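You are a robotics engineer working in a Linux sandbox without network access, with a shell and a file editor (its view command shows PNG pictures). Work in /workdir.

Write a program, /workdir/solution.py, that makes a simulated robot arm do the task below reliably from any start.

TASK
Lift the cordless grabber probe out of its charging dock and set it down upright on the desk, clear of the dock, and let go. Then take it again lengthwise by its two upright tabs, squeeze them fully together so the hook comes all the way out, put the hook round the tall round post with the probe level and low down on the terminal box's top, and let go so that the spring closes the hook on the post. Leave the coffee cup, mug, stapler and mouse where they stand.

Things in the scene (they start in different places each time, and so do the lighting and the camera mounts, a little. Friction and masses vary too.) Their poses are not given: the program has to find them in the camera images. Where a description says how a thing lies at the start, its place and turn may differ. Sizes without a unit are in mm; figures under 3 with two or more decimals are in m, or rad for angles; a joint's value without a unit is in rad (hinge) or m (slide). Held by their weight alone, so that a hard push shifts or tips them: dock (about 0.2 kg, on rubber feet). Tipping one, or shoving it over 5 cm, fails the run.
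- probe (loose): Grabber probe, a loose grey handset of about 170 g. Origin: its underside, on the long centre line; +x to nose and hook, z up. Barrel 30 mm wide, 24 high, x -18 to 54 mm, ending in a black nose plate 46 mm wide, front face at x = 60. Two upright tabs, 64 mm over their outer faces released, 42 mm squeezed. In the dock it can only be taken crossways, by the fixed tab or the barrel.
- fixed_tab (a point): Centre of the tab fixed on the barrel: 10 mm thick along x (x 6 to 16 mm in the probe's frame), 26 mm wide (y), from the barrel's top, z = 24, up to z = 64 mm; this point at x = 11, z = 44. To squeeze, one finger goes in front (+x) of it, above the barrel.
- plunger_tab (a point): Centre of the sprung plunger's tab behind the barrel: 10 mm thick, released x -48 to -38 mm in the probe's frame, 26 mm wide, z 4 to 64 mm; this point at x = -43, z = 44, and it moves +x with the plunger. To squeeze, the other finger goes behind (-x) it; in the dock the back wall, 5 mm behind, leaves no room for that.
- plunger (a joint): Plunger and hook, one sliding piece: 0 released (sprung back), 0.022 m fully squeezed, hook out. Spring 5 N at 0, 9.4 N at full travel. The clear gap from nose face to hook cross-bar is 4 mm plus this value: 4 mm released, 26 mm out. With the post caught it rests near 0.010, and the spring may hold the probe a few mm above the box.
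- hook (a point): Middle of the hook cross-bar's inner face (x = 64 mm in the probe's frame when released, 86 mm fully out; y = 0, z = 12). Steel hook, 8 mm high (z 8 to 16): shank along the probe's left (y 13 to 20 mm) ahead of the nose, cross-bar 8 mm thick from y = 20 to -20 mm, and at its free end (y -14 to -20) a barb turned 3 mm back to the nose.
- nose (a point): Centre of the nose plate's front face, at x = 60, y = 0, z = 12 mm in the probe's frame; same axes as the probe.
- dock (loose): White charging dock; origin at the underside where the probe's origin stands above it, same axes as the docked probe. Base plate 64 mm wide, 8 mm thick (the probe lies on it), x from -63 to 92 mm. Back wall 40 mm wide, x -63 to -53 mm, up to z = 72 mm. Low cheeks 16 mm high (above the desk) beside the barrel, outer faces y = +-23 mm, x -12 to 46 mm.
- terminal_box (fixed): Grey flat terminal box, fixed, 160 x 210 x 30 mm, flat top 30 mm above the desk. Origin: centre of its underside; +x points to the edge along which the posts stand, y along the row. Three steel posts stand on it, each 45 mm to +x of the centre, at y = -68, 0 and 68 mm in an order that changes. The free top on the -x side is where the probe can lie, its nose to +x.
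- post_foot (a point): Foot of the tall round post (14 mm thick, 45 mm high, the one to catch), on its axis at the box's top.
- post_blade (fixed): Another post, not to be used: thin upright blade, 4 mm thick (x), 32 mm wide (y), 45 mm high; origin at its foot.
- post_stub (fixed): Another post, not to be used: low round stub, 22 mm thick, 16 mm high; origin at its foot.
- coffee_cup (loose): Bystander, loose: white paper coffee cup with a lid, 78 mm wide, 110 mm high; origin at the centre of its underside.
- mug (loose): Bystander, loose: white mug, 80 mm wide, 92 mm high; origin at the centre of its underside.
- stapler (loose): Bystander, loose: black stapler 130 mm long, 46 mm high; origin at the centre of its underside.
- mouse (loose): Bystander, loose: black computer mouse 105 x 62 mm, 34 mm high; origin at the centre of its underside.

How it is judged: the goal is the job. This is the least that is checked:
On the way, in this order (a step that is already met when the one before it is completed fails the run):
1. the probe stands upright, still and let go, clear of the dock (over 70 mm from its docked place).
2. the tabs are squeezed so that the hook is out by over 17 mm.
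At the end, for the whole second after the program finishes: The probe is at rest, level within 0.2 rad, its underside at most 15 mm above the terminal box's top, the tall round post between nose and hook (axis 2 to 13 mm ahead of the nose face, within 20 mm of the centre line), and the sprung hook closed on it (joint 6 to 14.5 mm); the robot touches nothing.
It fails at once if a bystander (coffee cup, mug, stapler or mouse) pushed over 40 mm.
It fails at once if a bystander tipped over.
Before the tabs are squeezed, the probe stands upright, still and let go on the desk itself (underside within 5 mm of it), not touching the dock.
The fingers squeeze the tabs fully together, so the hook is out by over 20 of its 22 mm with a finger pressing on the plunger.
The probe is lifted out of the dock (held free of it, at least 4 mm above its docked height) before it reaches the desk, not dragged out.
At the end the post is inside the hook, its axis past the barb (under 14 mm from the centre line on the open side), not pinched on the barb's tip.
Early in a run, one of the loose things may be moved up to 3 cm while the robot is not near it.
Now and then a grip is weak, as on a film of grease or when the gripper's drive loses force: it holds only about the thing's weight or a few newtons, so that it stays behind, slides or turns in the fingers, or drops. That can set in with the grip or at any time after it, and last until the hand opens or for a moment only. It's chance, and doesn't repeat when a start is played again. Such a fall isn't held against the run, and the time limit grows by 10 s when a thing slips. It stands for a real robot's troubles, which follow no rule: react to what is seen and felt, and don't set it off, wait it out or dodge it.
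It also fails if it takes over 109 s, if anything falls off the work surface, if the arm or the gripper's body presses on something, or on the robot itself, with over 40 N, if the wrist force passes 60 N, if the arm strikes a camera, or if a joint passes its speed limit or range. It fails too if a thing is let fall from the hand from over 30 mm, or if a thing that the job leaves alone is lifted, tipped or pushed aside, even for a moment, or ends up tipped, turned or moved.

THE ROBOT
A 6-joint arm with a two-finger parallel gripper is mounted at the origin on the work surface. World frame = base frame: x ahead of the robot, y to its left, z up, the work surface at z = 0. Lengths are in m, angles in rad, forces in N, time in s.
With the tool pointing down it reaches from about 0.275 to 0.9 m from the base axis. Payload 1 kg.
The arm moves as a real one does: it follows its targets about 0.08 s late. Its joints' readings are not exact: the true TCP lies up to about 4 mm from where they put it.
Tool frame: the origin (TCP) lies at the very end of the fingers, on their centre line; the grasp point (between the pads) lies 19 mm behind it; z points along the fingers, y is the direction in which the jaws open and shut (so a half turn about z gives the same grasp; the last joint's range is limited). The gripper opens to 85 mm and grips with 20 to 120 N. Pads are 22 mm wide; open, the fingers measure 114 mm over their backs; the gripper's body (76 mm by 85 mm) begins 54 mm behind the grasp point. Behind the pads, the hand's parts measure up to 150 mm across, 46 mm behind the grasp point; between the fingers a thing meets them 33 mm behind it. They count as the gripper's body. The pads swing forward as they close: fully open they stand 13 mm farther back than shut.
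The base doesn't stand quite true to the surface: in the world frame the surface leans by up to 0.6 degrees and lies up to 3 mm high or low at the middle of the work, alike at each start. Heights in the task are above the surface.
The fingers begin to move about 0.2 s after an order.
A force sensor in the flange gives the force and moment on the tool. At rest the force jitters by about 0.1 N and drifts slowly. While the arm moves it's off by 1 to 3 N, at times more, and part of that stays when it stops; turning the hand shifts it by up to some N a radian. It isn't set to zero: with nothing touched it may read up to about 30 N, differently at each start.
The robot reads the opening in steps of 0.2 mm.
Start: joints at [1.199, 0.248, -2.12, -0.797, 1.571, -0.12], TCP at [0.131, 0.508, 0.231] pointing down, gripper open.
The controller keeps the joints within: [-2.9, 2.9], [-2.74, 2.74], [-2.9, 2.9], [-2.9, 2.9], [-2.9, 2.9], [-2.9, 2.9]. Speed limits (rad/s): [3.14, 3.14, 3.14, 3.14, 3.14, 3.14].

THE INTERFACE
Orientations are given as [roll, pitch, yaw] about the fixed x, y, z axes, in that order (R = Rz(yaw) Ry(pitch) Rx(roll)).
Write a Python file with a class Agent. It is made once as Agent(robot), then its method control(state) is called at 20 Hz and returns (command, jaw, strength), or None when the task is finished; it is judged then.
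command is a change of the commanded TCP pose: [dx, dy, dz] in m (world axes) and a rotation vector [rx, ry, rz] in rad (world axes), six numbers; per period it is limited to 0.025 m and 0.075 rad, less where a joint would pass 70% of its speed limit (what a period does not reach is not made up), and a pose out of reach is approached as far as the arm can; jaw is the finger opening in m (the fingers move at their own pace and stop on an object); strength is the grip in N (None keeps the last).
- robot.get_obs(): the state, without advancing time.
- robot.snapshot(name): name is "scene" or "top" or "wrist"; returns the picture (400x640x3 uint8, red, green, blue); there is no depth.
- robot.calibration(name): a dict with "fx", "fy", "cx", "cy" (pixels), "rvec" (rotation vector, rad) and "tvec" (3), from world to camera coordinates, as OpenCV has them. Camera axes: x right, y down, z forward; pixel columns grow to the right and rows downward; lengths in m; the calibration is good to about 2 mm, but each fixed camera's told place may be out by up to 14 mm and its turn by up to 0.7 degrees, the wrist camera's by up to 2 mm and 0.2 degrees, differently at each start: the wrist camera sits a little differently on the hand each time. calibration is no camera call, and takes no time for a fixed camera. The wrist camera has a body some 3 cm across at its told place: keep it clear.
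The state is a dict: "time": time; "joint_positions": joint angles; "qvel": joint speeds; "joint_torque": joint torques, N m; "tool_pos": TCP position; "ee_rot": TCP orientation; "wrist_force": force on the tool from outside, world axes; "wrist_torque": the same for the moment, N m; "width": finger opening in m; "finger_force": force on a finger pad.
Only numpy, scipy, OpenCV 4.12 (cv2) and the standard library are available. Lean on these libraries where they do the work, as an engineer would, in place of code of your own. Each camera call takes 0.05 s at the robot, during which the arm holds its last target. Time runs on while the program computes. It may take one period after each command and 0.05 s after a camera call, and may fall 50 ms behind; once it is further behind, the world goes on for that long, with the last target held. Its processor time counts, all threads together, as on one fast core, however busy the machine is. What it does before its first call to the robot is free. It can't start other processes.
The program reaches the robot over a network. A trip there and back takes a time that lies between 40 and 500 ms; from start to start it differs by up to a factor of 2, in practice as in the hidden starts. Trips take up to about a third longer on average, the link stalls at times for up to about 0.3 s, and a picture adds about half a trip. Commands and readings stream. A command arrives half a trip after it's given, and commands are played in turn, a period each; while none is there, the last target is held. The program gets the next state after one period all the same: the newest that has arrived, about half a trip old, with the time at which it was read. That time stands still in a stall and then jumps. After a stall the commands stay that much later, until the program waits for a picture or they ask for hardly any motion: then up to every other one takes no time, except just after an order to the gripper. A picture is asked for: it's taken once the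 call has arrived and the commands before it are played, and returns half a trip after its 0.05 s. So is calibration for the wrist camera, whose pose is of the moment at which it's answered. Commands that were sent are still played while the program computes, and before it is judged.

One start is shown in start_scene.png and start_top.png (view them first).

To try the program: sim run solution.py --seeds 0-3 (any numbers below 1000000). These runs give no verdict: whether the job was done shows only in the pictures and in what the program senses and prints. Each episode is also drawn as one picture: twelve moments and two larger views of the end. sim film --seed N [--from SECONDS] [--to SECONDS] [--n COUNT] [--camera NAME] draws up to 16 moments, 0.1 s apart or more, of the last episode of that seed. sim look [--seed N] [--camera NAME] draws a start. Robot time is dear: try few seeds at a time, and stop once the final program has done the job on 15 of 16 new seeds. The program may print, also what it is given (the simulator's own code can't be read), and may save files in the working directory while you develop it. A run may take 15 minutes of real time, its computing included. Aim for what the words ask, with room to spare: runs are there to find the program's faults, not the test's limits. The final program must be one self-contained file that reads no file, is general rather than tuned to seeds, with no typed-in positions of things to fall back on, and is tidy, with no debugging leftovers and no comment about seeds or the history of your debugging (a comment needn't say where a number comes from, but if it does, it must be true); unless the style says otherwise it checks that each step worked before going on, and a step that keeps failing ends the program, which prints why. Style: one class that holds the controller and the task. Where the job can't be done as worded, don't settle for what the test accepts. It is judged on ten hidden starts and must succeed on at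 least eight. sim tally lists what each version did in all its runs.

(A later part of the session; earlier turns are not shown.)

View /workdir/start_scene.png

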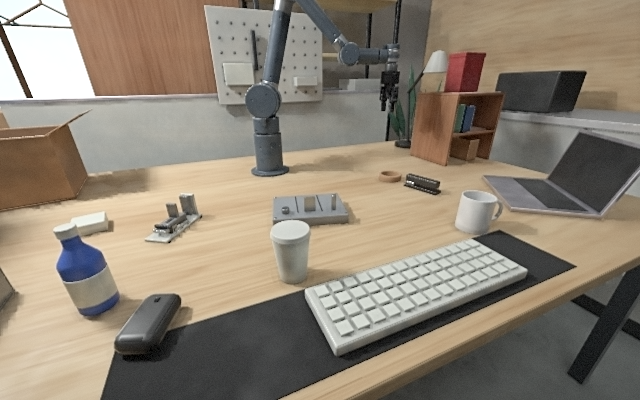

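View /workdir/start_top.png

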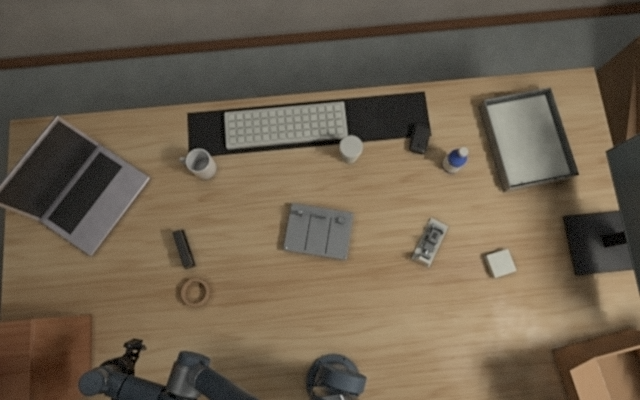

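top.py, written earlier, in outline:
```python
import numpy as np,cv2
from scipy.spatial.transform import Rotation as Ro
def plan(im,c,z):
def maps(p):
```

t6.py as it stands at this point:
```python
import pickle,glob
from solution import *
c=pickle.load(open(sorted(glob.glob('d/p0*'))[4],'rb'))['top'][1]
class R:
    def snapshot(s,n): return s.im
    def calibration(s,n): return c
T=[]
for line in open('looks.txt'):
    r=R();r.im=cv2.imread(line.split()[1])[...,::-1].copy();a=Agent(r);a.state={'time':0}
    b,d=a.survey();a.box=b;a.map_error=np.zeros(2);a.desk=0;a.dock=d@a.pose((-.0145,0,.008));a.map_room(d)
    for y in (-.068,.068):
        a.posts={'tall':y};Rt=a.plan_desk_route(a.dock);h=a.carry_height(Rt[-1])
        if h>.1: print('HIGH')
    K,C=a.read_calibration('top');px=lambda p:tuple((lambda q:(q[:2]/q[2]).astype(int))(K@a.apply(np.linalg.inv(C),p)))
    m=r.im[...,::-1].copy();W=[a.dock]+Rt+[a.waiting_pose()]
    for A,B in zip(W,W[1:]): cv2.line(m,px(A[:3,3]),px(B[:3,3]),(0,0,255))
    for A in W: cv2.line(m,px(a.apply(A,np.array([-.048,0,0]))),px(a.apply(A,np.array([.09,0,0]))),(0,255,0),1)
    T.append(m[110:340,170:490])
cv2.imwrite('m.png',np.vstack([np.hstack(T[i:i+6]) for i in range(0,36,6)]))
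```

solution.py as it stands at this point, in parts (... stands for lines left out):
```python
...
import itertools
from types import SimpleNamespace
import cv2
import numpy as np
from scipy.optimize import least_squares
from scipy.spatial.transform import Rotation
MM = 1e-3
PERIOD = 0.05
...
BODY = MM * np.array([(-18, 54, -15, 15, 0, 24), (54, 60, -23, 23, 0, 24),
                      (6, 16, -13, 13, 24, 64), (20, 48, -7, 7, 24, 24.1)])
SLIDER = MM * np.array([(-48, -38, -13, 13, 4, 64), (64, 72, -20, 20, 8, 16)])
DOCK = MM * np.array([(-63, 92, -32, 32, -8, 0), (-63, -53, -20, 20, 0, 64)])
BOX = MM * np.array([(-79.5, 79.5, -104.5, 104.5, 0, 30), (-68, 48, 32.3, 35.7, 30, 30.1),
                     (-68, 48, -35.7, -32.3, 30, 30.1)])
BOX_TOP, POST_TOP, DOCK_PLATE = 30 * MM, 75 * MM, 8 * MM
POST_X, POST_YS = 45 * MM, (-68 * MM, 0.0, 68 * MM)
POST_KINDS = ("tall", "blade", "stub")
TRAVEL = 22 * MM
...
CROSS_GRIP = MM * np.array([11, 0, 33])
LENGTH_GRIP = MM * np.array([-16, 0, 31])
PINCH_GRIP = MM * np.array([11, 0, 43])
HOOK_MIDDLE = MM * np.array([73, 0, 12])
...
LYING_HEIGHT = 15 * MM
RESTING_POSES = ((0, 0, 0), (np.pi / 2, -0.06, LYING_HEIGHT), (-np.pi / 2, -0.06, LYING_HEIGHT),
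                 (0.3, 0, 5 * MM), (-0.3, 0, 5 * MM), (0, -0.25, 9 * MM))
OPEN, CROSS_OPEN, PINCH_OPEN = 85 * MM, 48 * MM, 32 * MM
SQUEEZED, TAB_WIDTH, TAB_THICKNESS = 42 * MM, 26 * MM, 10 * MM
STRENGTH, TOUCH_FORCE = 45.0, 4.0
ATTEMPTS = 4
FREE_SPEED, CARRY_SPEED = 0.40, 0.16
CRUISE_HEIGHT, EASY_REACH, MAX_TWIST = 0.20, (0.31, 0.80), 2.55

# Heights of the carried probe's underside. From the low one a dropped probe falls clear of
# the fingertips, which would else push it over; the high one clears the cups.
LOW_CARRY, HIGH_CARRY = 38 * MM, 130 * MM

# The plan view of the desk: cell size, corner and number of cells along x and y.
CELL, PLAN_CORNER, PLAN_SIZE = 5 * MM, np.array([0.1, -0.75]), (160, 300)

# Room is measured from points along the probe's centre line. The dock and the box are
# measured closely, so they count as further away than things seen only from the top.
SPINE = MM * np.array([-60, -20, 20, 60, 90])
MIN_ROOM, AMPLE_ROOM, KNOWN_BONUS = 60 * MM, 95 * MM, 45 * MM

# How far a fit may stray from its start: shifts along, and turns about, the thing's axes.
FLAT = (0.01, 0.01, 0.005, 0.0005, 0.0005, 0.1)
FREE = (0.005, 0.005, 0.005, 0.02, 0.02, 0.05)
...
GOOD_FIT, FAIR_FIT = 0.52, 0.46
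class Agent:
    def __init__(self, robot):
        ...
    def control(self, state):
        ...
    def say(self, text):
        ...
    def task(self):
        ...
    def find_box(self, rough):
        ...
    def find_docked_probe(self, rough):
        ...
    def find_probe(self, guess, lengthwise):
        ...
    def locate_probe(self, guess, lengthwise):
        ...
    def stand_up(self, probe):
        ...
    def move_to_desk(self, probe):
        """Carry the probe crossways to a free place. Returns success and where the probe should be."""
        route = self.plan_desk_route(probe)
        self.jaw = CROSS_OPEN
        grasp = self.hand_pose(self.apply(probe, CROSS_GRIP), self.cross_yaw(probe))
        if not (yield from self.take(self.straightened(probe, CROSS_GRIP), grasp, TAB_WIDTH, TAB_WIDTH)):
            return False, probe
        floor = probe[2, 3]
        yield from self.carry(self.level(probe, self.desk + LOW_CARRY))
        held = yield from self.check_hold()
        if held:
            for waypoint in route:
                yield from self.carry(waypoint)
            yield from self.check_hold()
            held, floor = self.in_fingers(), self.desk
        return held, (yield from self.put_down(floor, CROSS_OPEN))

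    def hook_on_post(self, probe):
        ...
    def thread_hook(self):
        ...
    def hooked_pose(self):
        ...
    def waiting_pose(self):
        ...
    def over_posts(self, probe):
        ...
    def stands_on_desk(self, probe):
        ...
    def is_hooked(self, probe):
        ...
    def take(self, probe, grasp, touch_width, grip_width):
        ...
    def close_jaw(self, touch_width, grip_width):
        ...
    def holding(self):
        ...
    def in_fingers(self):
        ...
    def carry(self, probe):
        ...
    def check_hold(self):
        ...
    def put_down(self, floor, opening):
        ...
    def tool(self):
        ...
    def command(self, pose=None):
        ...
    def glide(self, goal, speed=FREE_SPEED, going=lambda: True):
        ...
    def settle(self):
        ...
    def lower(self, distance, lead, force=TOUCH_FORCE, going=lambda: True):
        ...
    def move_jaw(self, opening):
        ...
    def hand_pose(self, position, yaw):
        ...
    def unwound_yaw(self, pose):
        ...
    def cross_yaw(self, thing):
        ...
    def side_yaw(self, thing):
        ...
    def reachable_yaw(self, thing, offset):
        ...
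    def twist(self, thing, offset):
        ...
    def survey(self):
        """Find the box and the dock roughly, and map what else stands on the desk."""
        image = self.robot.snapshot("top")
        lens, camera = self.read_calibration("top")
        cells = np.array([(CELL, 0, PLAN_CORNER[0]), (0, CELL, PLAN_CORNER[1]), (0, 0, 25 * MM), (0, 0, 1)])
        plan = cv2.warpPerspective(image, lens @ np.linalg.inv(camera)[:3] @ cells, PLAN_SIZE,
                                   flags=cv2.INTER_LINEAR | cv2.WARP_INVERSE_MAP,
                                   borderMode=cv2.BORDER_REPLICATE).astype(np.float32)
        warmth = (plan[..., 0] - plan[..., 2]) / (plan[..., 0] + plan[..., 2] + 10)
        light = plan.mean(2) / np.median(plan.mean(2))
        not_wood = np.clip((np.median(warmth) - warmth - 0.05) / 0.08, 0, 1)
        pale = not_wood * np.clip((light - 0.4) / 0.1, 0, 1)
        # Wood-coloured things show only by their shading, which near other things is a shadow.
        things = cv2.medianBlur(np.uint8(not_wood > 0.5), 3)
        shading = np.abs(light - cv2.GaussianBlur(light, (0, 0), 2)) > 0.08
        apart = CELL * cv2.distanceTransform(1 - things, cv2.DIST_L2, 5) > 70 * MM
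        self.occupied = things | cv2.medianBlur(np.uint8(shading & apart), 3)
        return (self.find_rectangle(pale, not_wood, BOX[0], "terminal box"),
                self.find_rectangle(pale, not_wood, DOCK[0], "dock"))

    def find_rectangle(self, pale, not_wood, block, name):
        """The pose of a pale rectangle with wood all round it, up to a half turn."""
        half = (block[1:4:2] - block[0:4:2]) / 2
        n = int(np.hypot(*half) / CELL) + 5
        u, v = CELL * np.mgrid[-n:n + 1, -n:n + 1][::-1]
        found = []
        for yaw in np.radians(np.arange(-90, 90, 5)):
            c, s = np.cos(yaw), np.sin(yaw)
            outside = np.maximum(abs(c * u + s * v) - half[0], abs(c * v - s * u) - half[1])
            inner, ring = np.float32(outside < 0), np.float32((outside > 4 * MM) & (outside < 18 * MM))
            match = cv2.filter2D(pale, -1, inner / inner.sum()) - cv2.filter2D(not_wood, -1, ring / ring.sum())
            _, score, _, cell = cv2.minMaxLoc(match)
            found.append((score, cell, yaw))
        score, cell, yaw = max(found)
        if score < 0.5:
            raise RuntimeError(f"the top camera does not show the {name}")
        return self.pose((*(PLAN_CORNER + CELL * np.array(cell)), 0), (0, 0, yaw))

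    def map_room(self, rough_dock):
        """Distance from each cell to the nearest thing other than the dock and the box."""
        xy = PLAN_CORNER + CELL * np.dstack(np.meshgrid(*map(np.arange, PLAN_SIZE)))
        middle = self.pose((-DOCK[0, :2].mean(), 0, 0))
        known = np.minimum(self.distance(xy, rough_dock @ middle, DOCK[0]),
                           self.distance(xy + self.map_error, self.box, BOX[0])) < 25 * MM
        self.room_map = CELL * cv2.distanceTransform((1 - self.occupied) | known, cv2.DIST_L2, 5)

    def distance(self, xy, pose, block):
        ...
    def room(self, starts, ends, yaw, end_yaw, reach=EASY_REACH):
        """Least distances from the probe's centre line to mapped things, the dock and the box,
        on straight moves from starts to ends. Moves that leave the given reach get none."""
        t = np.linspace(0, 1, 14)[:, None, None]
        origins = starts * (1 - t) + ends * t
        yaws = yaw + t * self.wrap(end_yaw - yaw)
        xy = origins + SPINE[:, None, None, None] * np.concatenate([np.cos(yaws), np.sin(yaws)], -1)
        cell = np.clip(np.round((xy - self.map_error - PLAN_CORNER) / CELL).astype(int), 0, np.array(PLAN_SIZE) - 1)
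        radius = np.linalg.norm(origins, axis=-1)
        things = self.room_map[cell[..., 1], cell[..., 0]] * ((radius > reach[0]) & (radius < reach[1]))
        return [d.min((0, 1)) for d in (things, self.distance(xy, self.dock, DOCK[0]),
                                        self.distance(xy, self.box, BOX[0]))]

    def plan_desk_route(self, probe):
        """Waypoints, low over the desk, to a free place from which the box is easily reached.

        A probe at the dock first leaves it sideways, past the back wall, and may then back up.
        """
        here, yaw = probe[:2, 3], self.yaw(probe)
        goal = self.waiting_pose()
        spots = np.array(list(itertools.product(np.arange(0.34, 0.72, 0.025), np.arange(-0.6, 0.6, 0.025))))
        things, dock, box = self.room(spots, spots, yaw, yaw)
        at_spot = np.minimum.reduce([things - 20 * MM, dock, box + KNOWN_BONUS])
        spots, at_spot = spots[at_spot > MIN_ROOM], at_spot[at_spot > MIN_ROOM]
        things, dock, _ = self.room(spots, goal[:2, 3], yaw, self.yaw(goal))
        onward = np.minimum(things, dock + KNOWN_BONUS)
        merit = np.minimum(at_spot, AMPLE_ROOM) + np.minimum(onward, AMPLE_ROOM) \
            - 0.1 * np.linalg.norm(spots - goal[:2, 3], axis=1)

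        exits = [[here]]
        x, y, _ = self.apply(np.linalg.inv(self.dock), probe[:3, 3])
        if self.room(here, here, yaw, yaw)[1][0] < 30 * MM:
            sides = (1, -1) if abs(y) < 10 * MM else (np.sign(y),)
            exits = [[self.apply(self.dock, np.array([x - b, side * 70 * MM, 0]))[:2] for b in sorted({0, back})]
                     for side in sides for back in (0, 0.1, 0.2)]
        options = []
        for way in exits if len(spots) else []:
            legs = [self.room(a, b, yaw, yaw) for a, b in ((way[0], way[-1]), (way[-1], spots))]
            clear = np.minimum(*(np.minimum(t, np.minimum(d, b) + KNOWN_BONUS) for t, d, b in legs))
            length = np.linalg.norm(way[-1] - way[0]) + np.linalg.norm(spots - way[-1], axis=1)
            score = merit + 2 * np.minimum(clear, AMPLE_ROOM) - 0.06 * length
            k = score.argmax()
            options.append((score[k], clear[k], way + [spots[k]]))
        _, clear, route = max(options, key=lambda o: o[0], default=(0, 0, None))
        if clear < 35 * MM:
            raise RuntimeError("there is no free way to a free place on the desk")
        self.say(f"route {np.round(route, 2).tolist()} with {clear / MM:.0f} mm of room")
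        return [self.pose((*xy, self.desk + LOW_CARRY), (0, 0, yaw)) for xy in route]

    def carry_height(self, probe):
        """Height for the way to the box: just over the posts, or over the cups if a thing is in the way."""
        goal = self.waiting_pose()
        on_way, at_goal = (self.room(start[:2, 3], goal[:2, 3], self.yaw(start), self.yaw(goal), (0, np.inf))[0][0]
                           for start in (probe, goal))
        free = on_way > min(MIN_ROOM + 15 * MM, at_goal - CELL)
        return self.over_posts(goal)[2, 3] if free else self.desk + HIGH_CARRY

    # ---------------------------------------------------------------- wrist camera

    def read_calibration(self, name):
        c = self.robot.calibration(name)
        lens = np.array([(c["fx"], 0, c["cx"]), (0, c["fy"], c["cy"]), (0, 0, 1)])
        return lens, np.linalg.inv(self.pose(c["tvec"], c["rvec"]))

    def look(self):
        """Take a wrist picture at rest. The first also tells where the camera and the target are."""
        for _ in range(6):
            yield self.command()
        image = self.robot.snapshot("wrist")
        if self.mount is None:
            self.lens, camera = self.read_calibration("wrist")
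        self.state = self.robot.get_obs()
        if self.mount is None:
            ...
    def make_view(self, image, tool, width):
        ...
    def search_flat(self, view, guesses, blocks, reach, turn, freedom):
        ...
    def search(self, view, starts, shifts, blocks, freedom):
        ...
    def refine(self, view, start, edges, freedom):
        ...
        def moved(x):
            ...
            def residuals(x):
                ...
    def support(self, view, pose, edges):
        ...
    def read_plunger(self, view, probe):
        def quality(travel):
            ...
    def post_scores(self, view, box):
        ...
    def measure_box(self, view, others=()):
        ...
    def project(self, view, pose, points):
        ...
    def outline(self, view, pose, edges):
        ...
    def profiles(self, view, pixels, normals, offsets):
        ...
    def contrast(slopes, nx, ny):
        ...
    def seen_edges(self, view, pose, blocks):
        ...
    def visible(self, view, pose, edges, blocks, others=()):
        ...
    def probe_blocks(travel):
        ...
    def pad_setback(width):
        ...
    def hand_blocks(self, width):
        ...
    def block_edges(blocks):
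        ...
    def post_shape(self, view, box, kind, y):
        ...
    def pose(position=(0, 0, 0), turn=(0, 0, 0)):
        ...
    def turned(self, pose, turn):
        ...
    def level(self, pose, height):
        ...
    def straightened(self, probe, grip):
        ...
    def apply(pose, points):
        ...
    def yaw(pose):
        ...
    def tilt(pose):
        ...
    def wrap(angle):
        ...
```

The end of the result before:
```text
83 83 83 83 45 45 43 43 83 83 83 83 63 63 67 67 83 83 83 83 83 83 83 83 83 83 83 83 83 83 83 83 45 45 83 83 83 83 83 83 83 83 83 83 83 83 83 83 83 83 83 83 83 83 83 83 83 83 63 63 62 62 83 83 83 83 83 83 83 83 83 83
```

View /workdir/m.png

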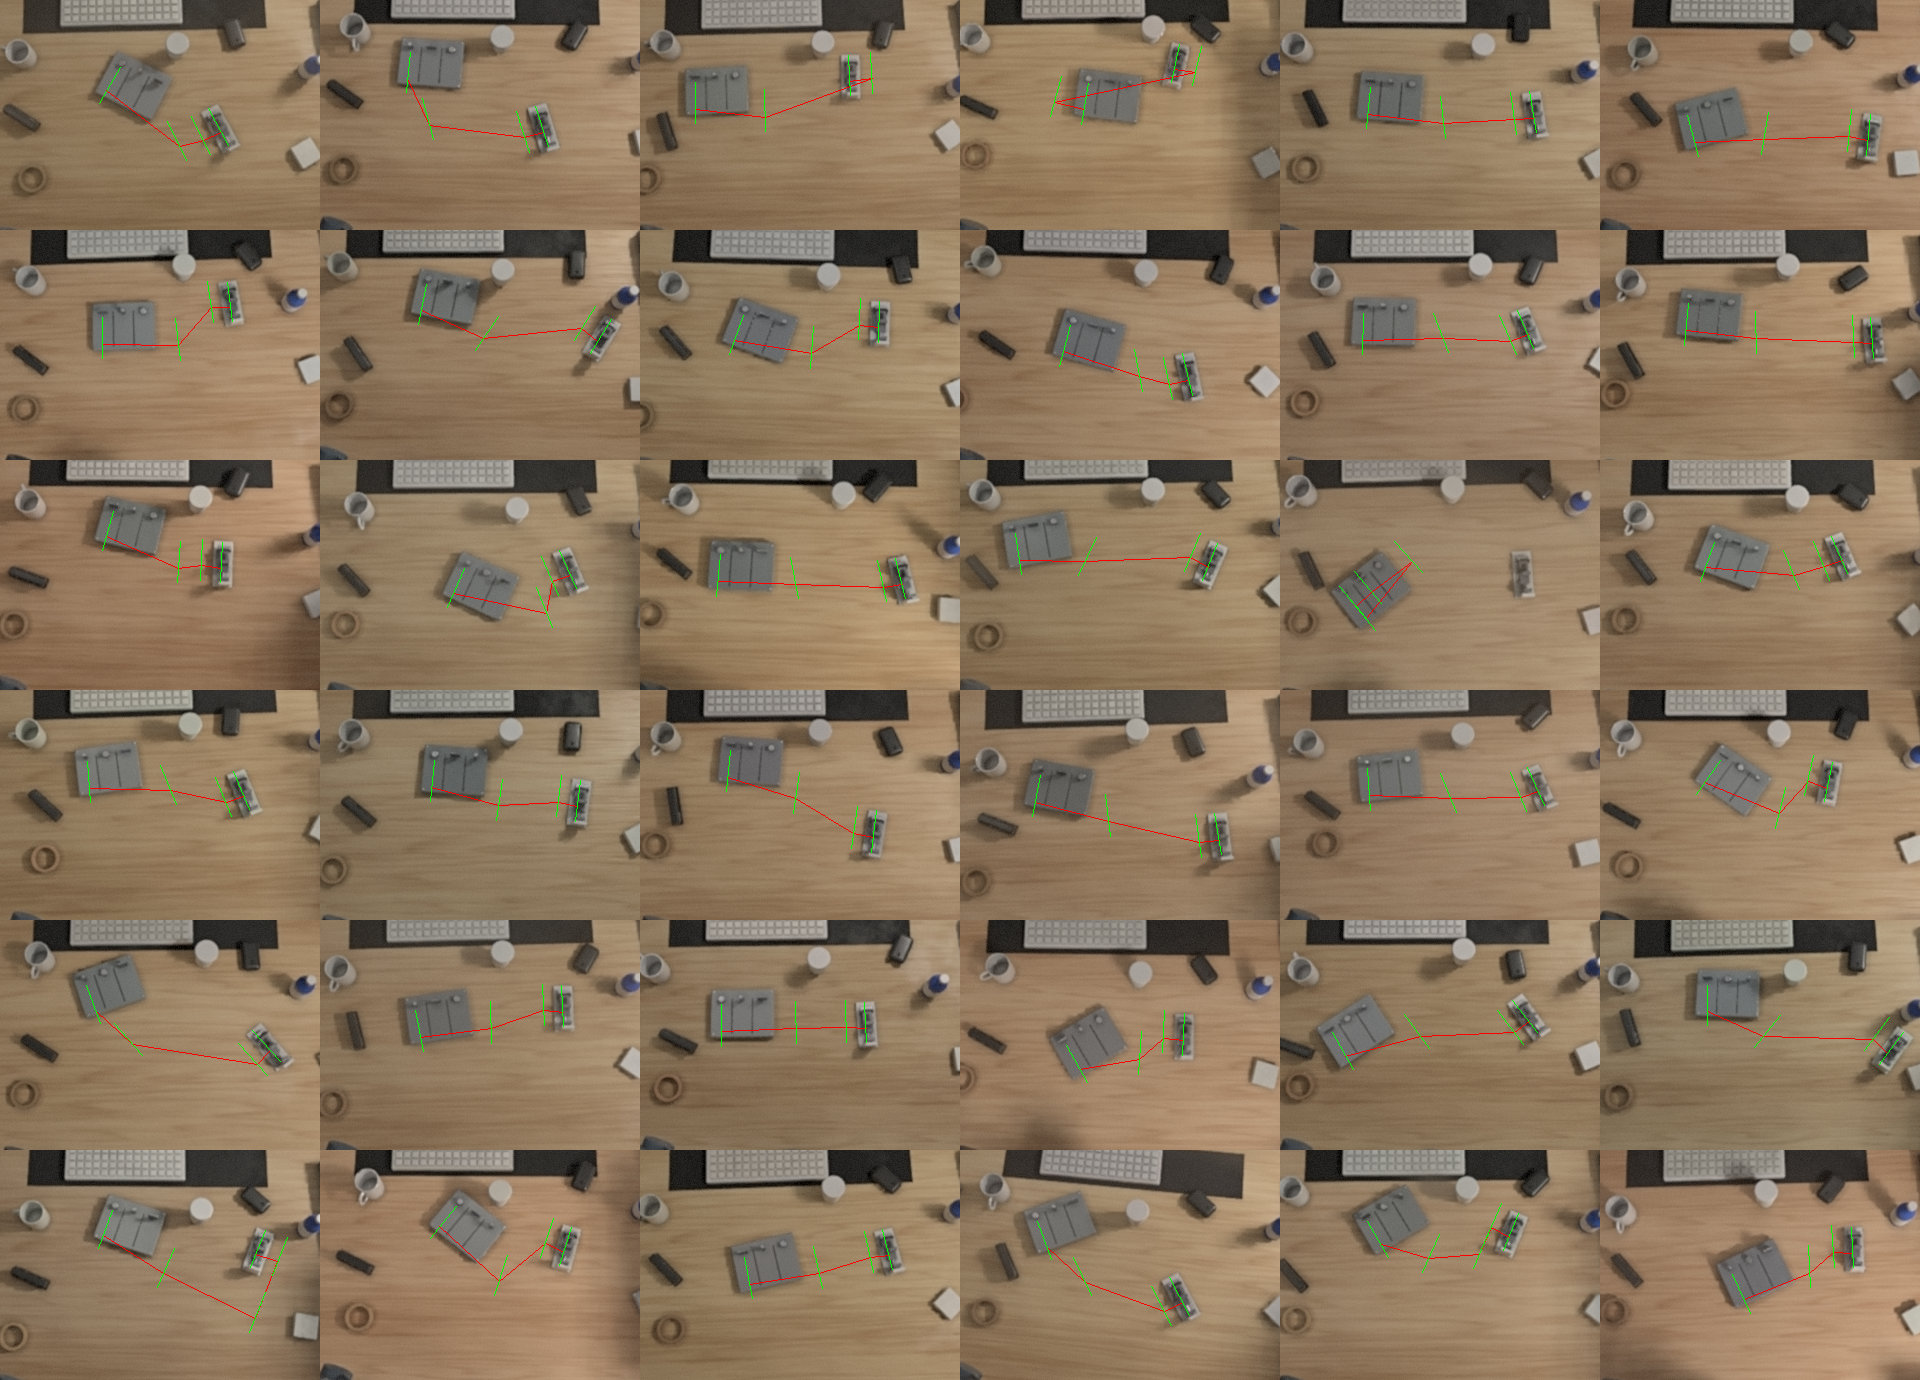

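```bash
cd /workdir; for s in $(seq 136 199); do sim look --seed $s --camera top >> looks.txt; done
cat > t7.py <<'E'
import pickle,glob
from solution import *
from top import plan
c=pickle.load(open(sorted(glob.glob('d/p0*'))[4],'rb'))['top'][1]
T=[];W=[]
for k,line in enumerate(open('looks.txt')):
    p=plan(cv2.imread(line.split()[1])[...,::-1].copy(),c,.025);w=(p[...,0]-p[...,2])/(p[...,0]+p[...,2]+10)
    W.append((np.median(w),np.percentile(w[100:280,60:150],8),k,p,w))
W.sort(key=lambda x:x[0]-x[1]);print([(round(float(a),2),round(float(b),2),k) for a,b,k,_,_ in W[:12]+W[-4:]])
for a,b,k,p,w in W[:5]+W[-1:]: T.append(np.vstack([p[...,::-1],cv2.cvtColor(np.float32(np.clip((w-b)/(a-b),0,1.5)*170),8)]))
cv2.imwrite('m.png',cv2.resize(np.hstack(T).astype(np.uint8),None,fx=1.5,fy=1.5))
E
python3 t7.py
```

View /workdir/m.png

```text
[(0.2, 0.04, 73), (0.21, 0.05, 77), (0.2, 0.04, 83), (0.19, 0.02, 69), (0.19, 0.03, 16), (0.21, 0.05, 44), (0.2, 0.03, 25), (0.19, 0.02, 93), (0.19, 0.02, 65), (0.2, 0.03, 36), (0.21, 0.04, 90), (0.19, 0.02, 58), (0.2, -0.01, 8), (0.22, 0.0, 5), (0.21, -0.01, 9), (0.22, -0.01, 64)]
```

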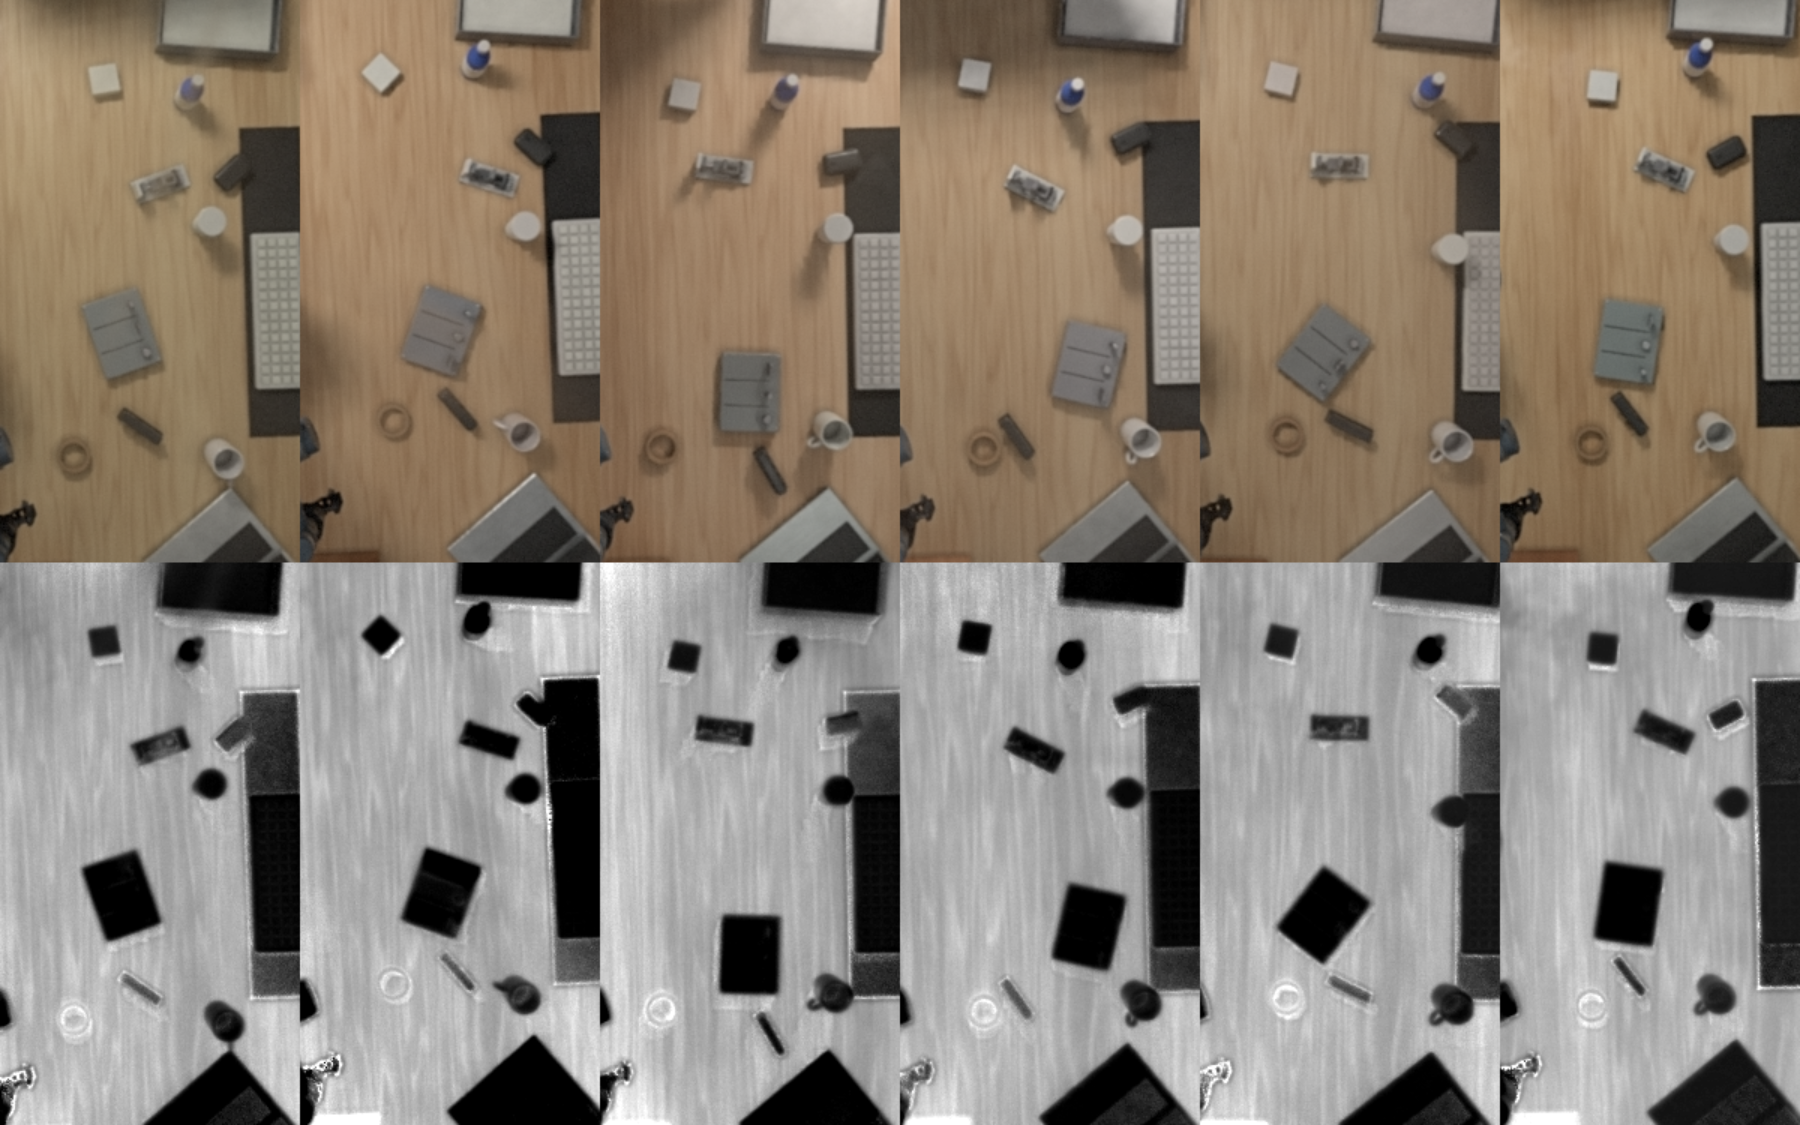

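```bash
cd /workdir; python3 - <<'E'
s=open('solution.py').read()
def rep(a,b):
    global s
    assert s.count(a)==1,(a,s.count(a))
    s=s.replace(a,b)
a=s.index("        warmth = (plan"); b=s.index("    def find_rectangle")
s=s[:a]+'''        warmth = (plan[..., 0] - plan[..., 2]) / (plan[..., 0] + plan[..., 2] + 10)
        not_wood = np.clip((np.median(warmth) - warmth - 0.03) / 0.05, 0, 1)
        grey = plan.mean(2)
        light = grey / (cv2.medianBlur(np.uint8(grey), 51) + np.float32(1))
        pale = not_wood * np.clip((grey / np.median(grey) - 0.4) / 0.1, 0, 1)

        # Wood-coloured things show only by their shading, which near other things is a shadow.
        things = cv2.medianBlur(np.uint8((not_wood > 0.6) | (light < 0.62)), 3)
        shading = np.abs(light - cv2.GaussianBlur(light, (0, 0), 2)) > 0.08
        apart = CELL * cv2.distanceTransform(1 - things, cv2.DIST_L2, 5) > 70 * MM
        self.occupied = things | cv2.medianBlur(np.uint8(shading & apart), 3)

        box = self.find_rectangle(pale, not_wood, BOX[0], "terminal box")
        off_box = self.distance(PLAN_XY, box, BOX[0]) > 10 * MM
        return box, self.find_rectangle(pale * off_box, not_wood, DOCK[0], "dock")

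'''+s[b:]
rep("""        xy = PLAN_CORNER + CELL * np.dstack(np.meshgrid(*map(np.arange, PLAN_SIZE)))
""","")
rep("self.distance(xy, rough_dock @ middle","self.distance(PLAN_XY, rough_dock @ middle")
rep("self.distance(xy + self.map_error","self.distance(PLAN_XY + self.map_error")
rep("(160, 300)\n","(160, 300)\nPLAN_XY = PLAN_CORNER + CELL * np.dstack(np.meshgrid(*map(np.arange, PLAN_SIZE)))\n")
rep("np.linspace(0, 1, 14)","np.linspace(0, 1, 20)")
a=s.index("    def plan_desk_route"); b=s.index("    def carry_height")
s=s[:a]+'''    def plan_desk_route(self, probe):
        """Waypoints from above the probe to above a free place from which the box is easily reached."""
        def credited(distance):
            return np.where(distance > 32 * MM, distance + KNOWN_BONUS, distance)

        def clearance(start, end):
            things, dock, box = self.room(start, end, yaw, yaw)
            return np.minimum.reduce([things, credited(dock), credited(box)]).clip(max=AMPLE_ROOM)

        yaw, goal = self.yaw(probe), self.waiting_pose()
        spots = np.array(list(itertools.product(np.arange(0.34, 0.72, 0.025), np.arange(-0.6, 0.6, 0.025))))
        things, dock, box = self.room(spots, spots, yaw, yaw)
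        at_spot = np.minimum.reduce([things - 20 * MM, dock, credited(box)]).clip(max=AMPLE_ROOM)
        spots, at_spot = spots[at_spot > MIN_ROOM], at_spot[at_spot > MIN_ROOM]
        things, dock, _ = self.room(spots, goal[:2, 3], yaw, self.yaw(goal))
        onward = np.minimum(things, credited(dock)).clip(max=AMPLE_ROOM)
        merit = at_spot + onward - 0.1 * np.linalg.norm(spots - goal[:2, 3], axis=1)

        options = []
        for way in self.ways_out(probe) if len(spots) else []:
            low = [point[:2] for point in way if point[2] == LOW_CARRY]
            clear = np.minimum(clearance(low[0], low[-1]), clearance(low[-1], spots))
            if way[0][2] > LOW_CARRY:
                clear = np.minimum(clear, self.room_on_way(self.pose(low[0].tolist() + [0], (0, 0, yaw)), probe))
            length = np.linalg.norm(np.diff(way, axis=0), axis=1).sum() + np.linalg.norm(spots - low[-1], axis=1)
            score = merit + 2 * clear - 0.06 * length - (way[0][2] - LOW_CARRY) / 2
            k = score.argmax()
            options.append((score[k], clear[k], way + [(*spots[k], LOW_CARRY)]))
        _, clear, route = max(options, key=lambda o: o[0], default=(0, 0, None))
        if clear < 45 * MM:
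            raise RuntimeError("there is no free way to a free place on the desk")
        self.say(f"route of {len(route) - 1} moves with {clear / MM:.0f} mm of room")
        return [self.pose((x, y, self.desk + height), (0, 0, yaw)) for x, y, height in route]

    def ways_out(self, probe):
        """Ways to get clear of the dock, as lists of (x, y, height) that start above the probe:
        sideways past the back wall and then perhaps backwards, or backwards over the wall."""
        x, y, _ = self.apply(np.linalg.inv(self.dock), probe[:3, 3])

        def point(back, side, height=LOW_CARRY):
            return (*self.apply(self.dock, np.array([x - back, side, 0]))[:2], height)

        if self.room(probe[:2, 3], probe[:2, 3], self.yaw(probe), self.yaw(probe))[1][0] > 35 * MM:
            return [[point(0, y)]]
        sides = (70 * MM, -70 * MM) if abs(y) < 10 * MM else (np.sign(y) * 70 * MM,)
        ways = [[point(0, y)] + [point(b, side) for b in sorted({0, back})] for side in sides for back in (0, 0.1, 0.2)]
        return ways + [[point(0, y, WALL_CARRY), point(0.2, y, WALL_CARRY), point(0.2, y)]]

    def room_on_way(self, start, end):
        """Room to mapped things on a move, not counting those that are no nearer than at its end."""
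        on_way, at_end = (self.room(pose[:2, 3], end[:2, 3], self.yaw(pose), self.yaw(end), (0, np.inf))[0][0]
                          for pose in (start, end))
        return on_way if on_way < at_end - CELL else max(on_way, AMPLE_ROOM)

'''+s[b:]
a=s.index("        on_way, at_goal = "); b=s.index("        return self.over_posts(goal)[2, 3] if free")
s=s[:a]+"        free = self.room_on_way(probe, goal) > MIN_ROOM + 15 * MM\n"+s[b:]
rep("""            low = [point[:2] for point in way if point[2] == LOW_CARRY]
            clear = np.minimum(clearance(low[0], low[-1]), clearance(low[-1], spots))
            if way[0][2] > LOW_CARRY:
                clear = np.minimum(clear, self.room_on_way(self.pose(low[0].tolist() + [0], (0, 0, yaw)), probe))
            length = np.linalg.norm(np.diff(way, axis=0), axis=1).sum() + np.linalg.norm(spots - low[-1], axis=1)
""","""            first, last = (np.array(point[:2]) for point in (way[:2][-1], way[-1]))
            leaving = self.room_on_way(self.pose((*first, 0), (0, 0, yaw)), probe)
            clear = np.minimum(clearance(first, last), clearance(last, spots)).clip(max=leaving)
            length = np.linalg.norm(np.diff(way, axis=0), axis=1).sum() + np.linalg.norm(spots - last, axis=1)
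""")
rep("""# the fingertips, which would else push it over; the high one clears the cups.
LOW_CARRY, HIGH_CARRY = 38 * MM, 130 * MM""","""# the fingertips, which would else push it over; the others clear the dock's wall and the cups.
LOW_CARRY, WALL_CARRY, HIGH_CARRY = 38 * MM, 85 * MM, 130 * MM""")
rep("""        yield from self.carry(self.level(probe, self.desk + LOW_CARRY))
""","""        yield from self.carry(route[0])
""")
rep("for waypoint in route:","for waypoint in route[1:]:")
open('solution.py','w').write(s)
t=open('t6.py').read()
t=t.replace("T.append(m[110:340,170:490])","T.append(m[110:340,170:490]);cv2.putText(T[-1],str(99+len(T)),(3,220),0,.5,(255,0,0))").replace("for y in (-.068,.068)","for y in (.068,-.068)")
t=t.replace("cv2.imwrite('m.png',np.vstack([np.hstack(T[i:i+6]) for i in range(0,36,6)]))","T+=[T[0]*0]*8\nfor n,o in (('m.png',0),('m1.png',54)): cv2.imwrite(n,np.vstack([np.hstack(T[i:i+6]) for i in range(o,o+54,6)]))")
t=t.replace("b,d=a.survey();","mx=[];oml=cv2.minMaxLoc;cv2.minMaxLoc=lambda x:(mx.append(oml(x)[1]),oml(x))[1];b,d=a.survey();cv2.minMaxLoc=oml;print(100+len(T),'%.2f %.2f'%(max(mx[:36]),max(mx[36:])),end=' ');a.say=lambda x:print(x[9:10],x[22:25],end=' ');")
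t=t.replace("    K,C=","    print('W' if Rt[0][2,3]>.05 else '',end='| ')\n    K,C=").replace("print('HIGH')","print('HIGH',end='')")
open('t6.py','w').write(t)
E
OMP_NUM_THREADS=1 python3 t6.py
```

View /workdir/m.png

View /workdir/m1.png

```text
100 0.94 0.98 2 83  2 83  | 101 0.89 0.94 2 83  2 83  | 102 0.96 0.97 3 92  3 92  W| 103 0.95 0.94 3 92  3 92  W| 104 0.94 0.96 2 83  2 83  | 105 0.91 0.94 2 83  2 83  | 106 0.95 0.95 3 92  3 92  W| 107 0.94 0.89 3 92  3 92  W| 108 0.91 0.97 2 83  2 83  | 109 0.91 0.95 2 83  2 83  | 110 0.94 0.94 2 83  2 83  | 111 0.95 0.96 2 83  2 83  | 112 0.93 0.97 2 83  2 83  | 113 0.98 0.98 2 83  2 83  | 114 0.88 0.93 2 83  2 83  | 115 0.91 0.96 3 52  3 53  | 116 0.93 0.98 2 83  2 83  | 117 0.93 0.96 2 83  2 83  | 118 0.91 0.94 2 83  2 83  | 119 0.91 0.92 2 75  2 75  | 120 0.97 0.96 2 83  2 83  | 121 0.96 0.99 2 83  2 83  | 122 0.96 0.95 2 83  2 83  | 123 0.96 0.95 2 83  2 83  | 124 0.94 0.90 2 83  2 83  | 125 0.95 0.98 2 83  2 83  | 126 0.98 0.99 2 83  2 83  | 127 0.98 0.96 2 83  2 83  | 128 0.94 0.92 2 83  2 83  | 129 0.94 0.93 
Traceback (most recent call last):
  File "/workdir/t6.py", line 12, in <module>
    a.posts={'tall':y};Rt=a.plan_desk_route(a.dock);h=a.carry_height(Rt[-1])
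                          ~~~~~~~~~~~~~~~~~^^^^^^^^
  File "/workdir/solution.py", line 606, in plan_desk_route
    raise RuntimeError("there is no free way to a free place on the desk")
RuntimeError: there is no free way to a free place on the desk
```

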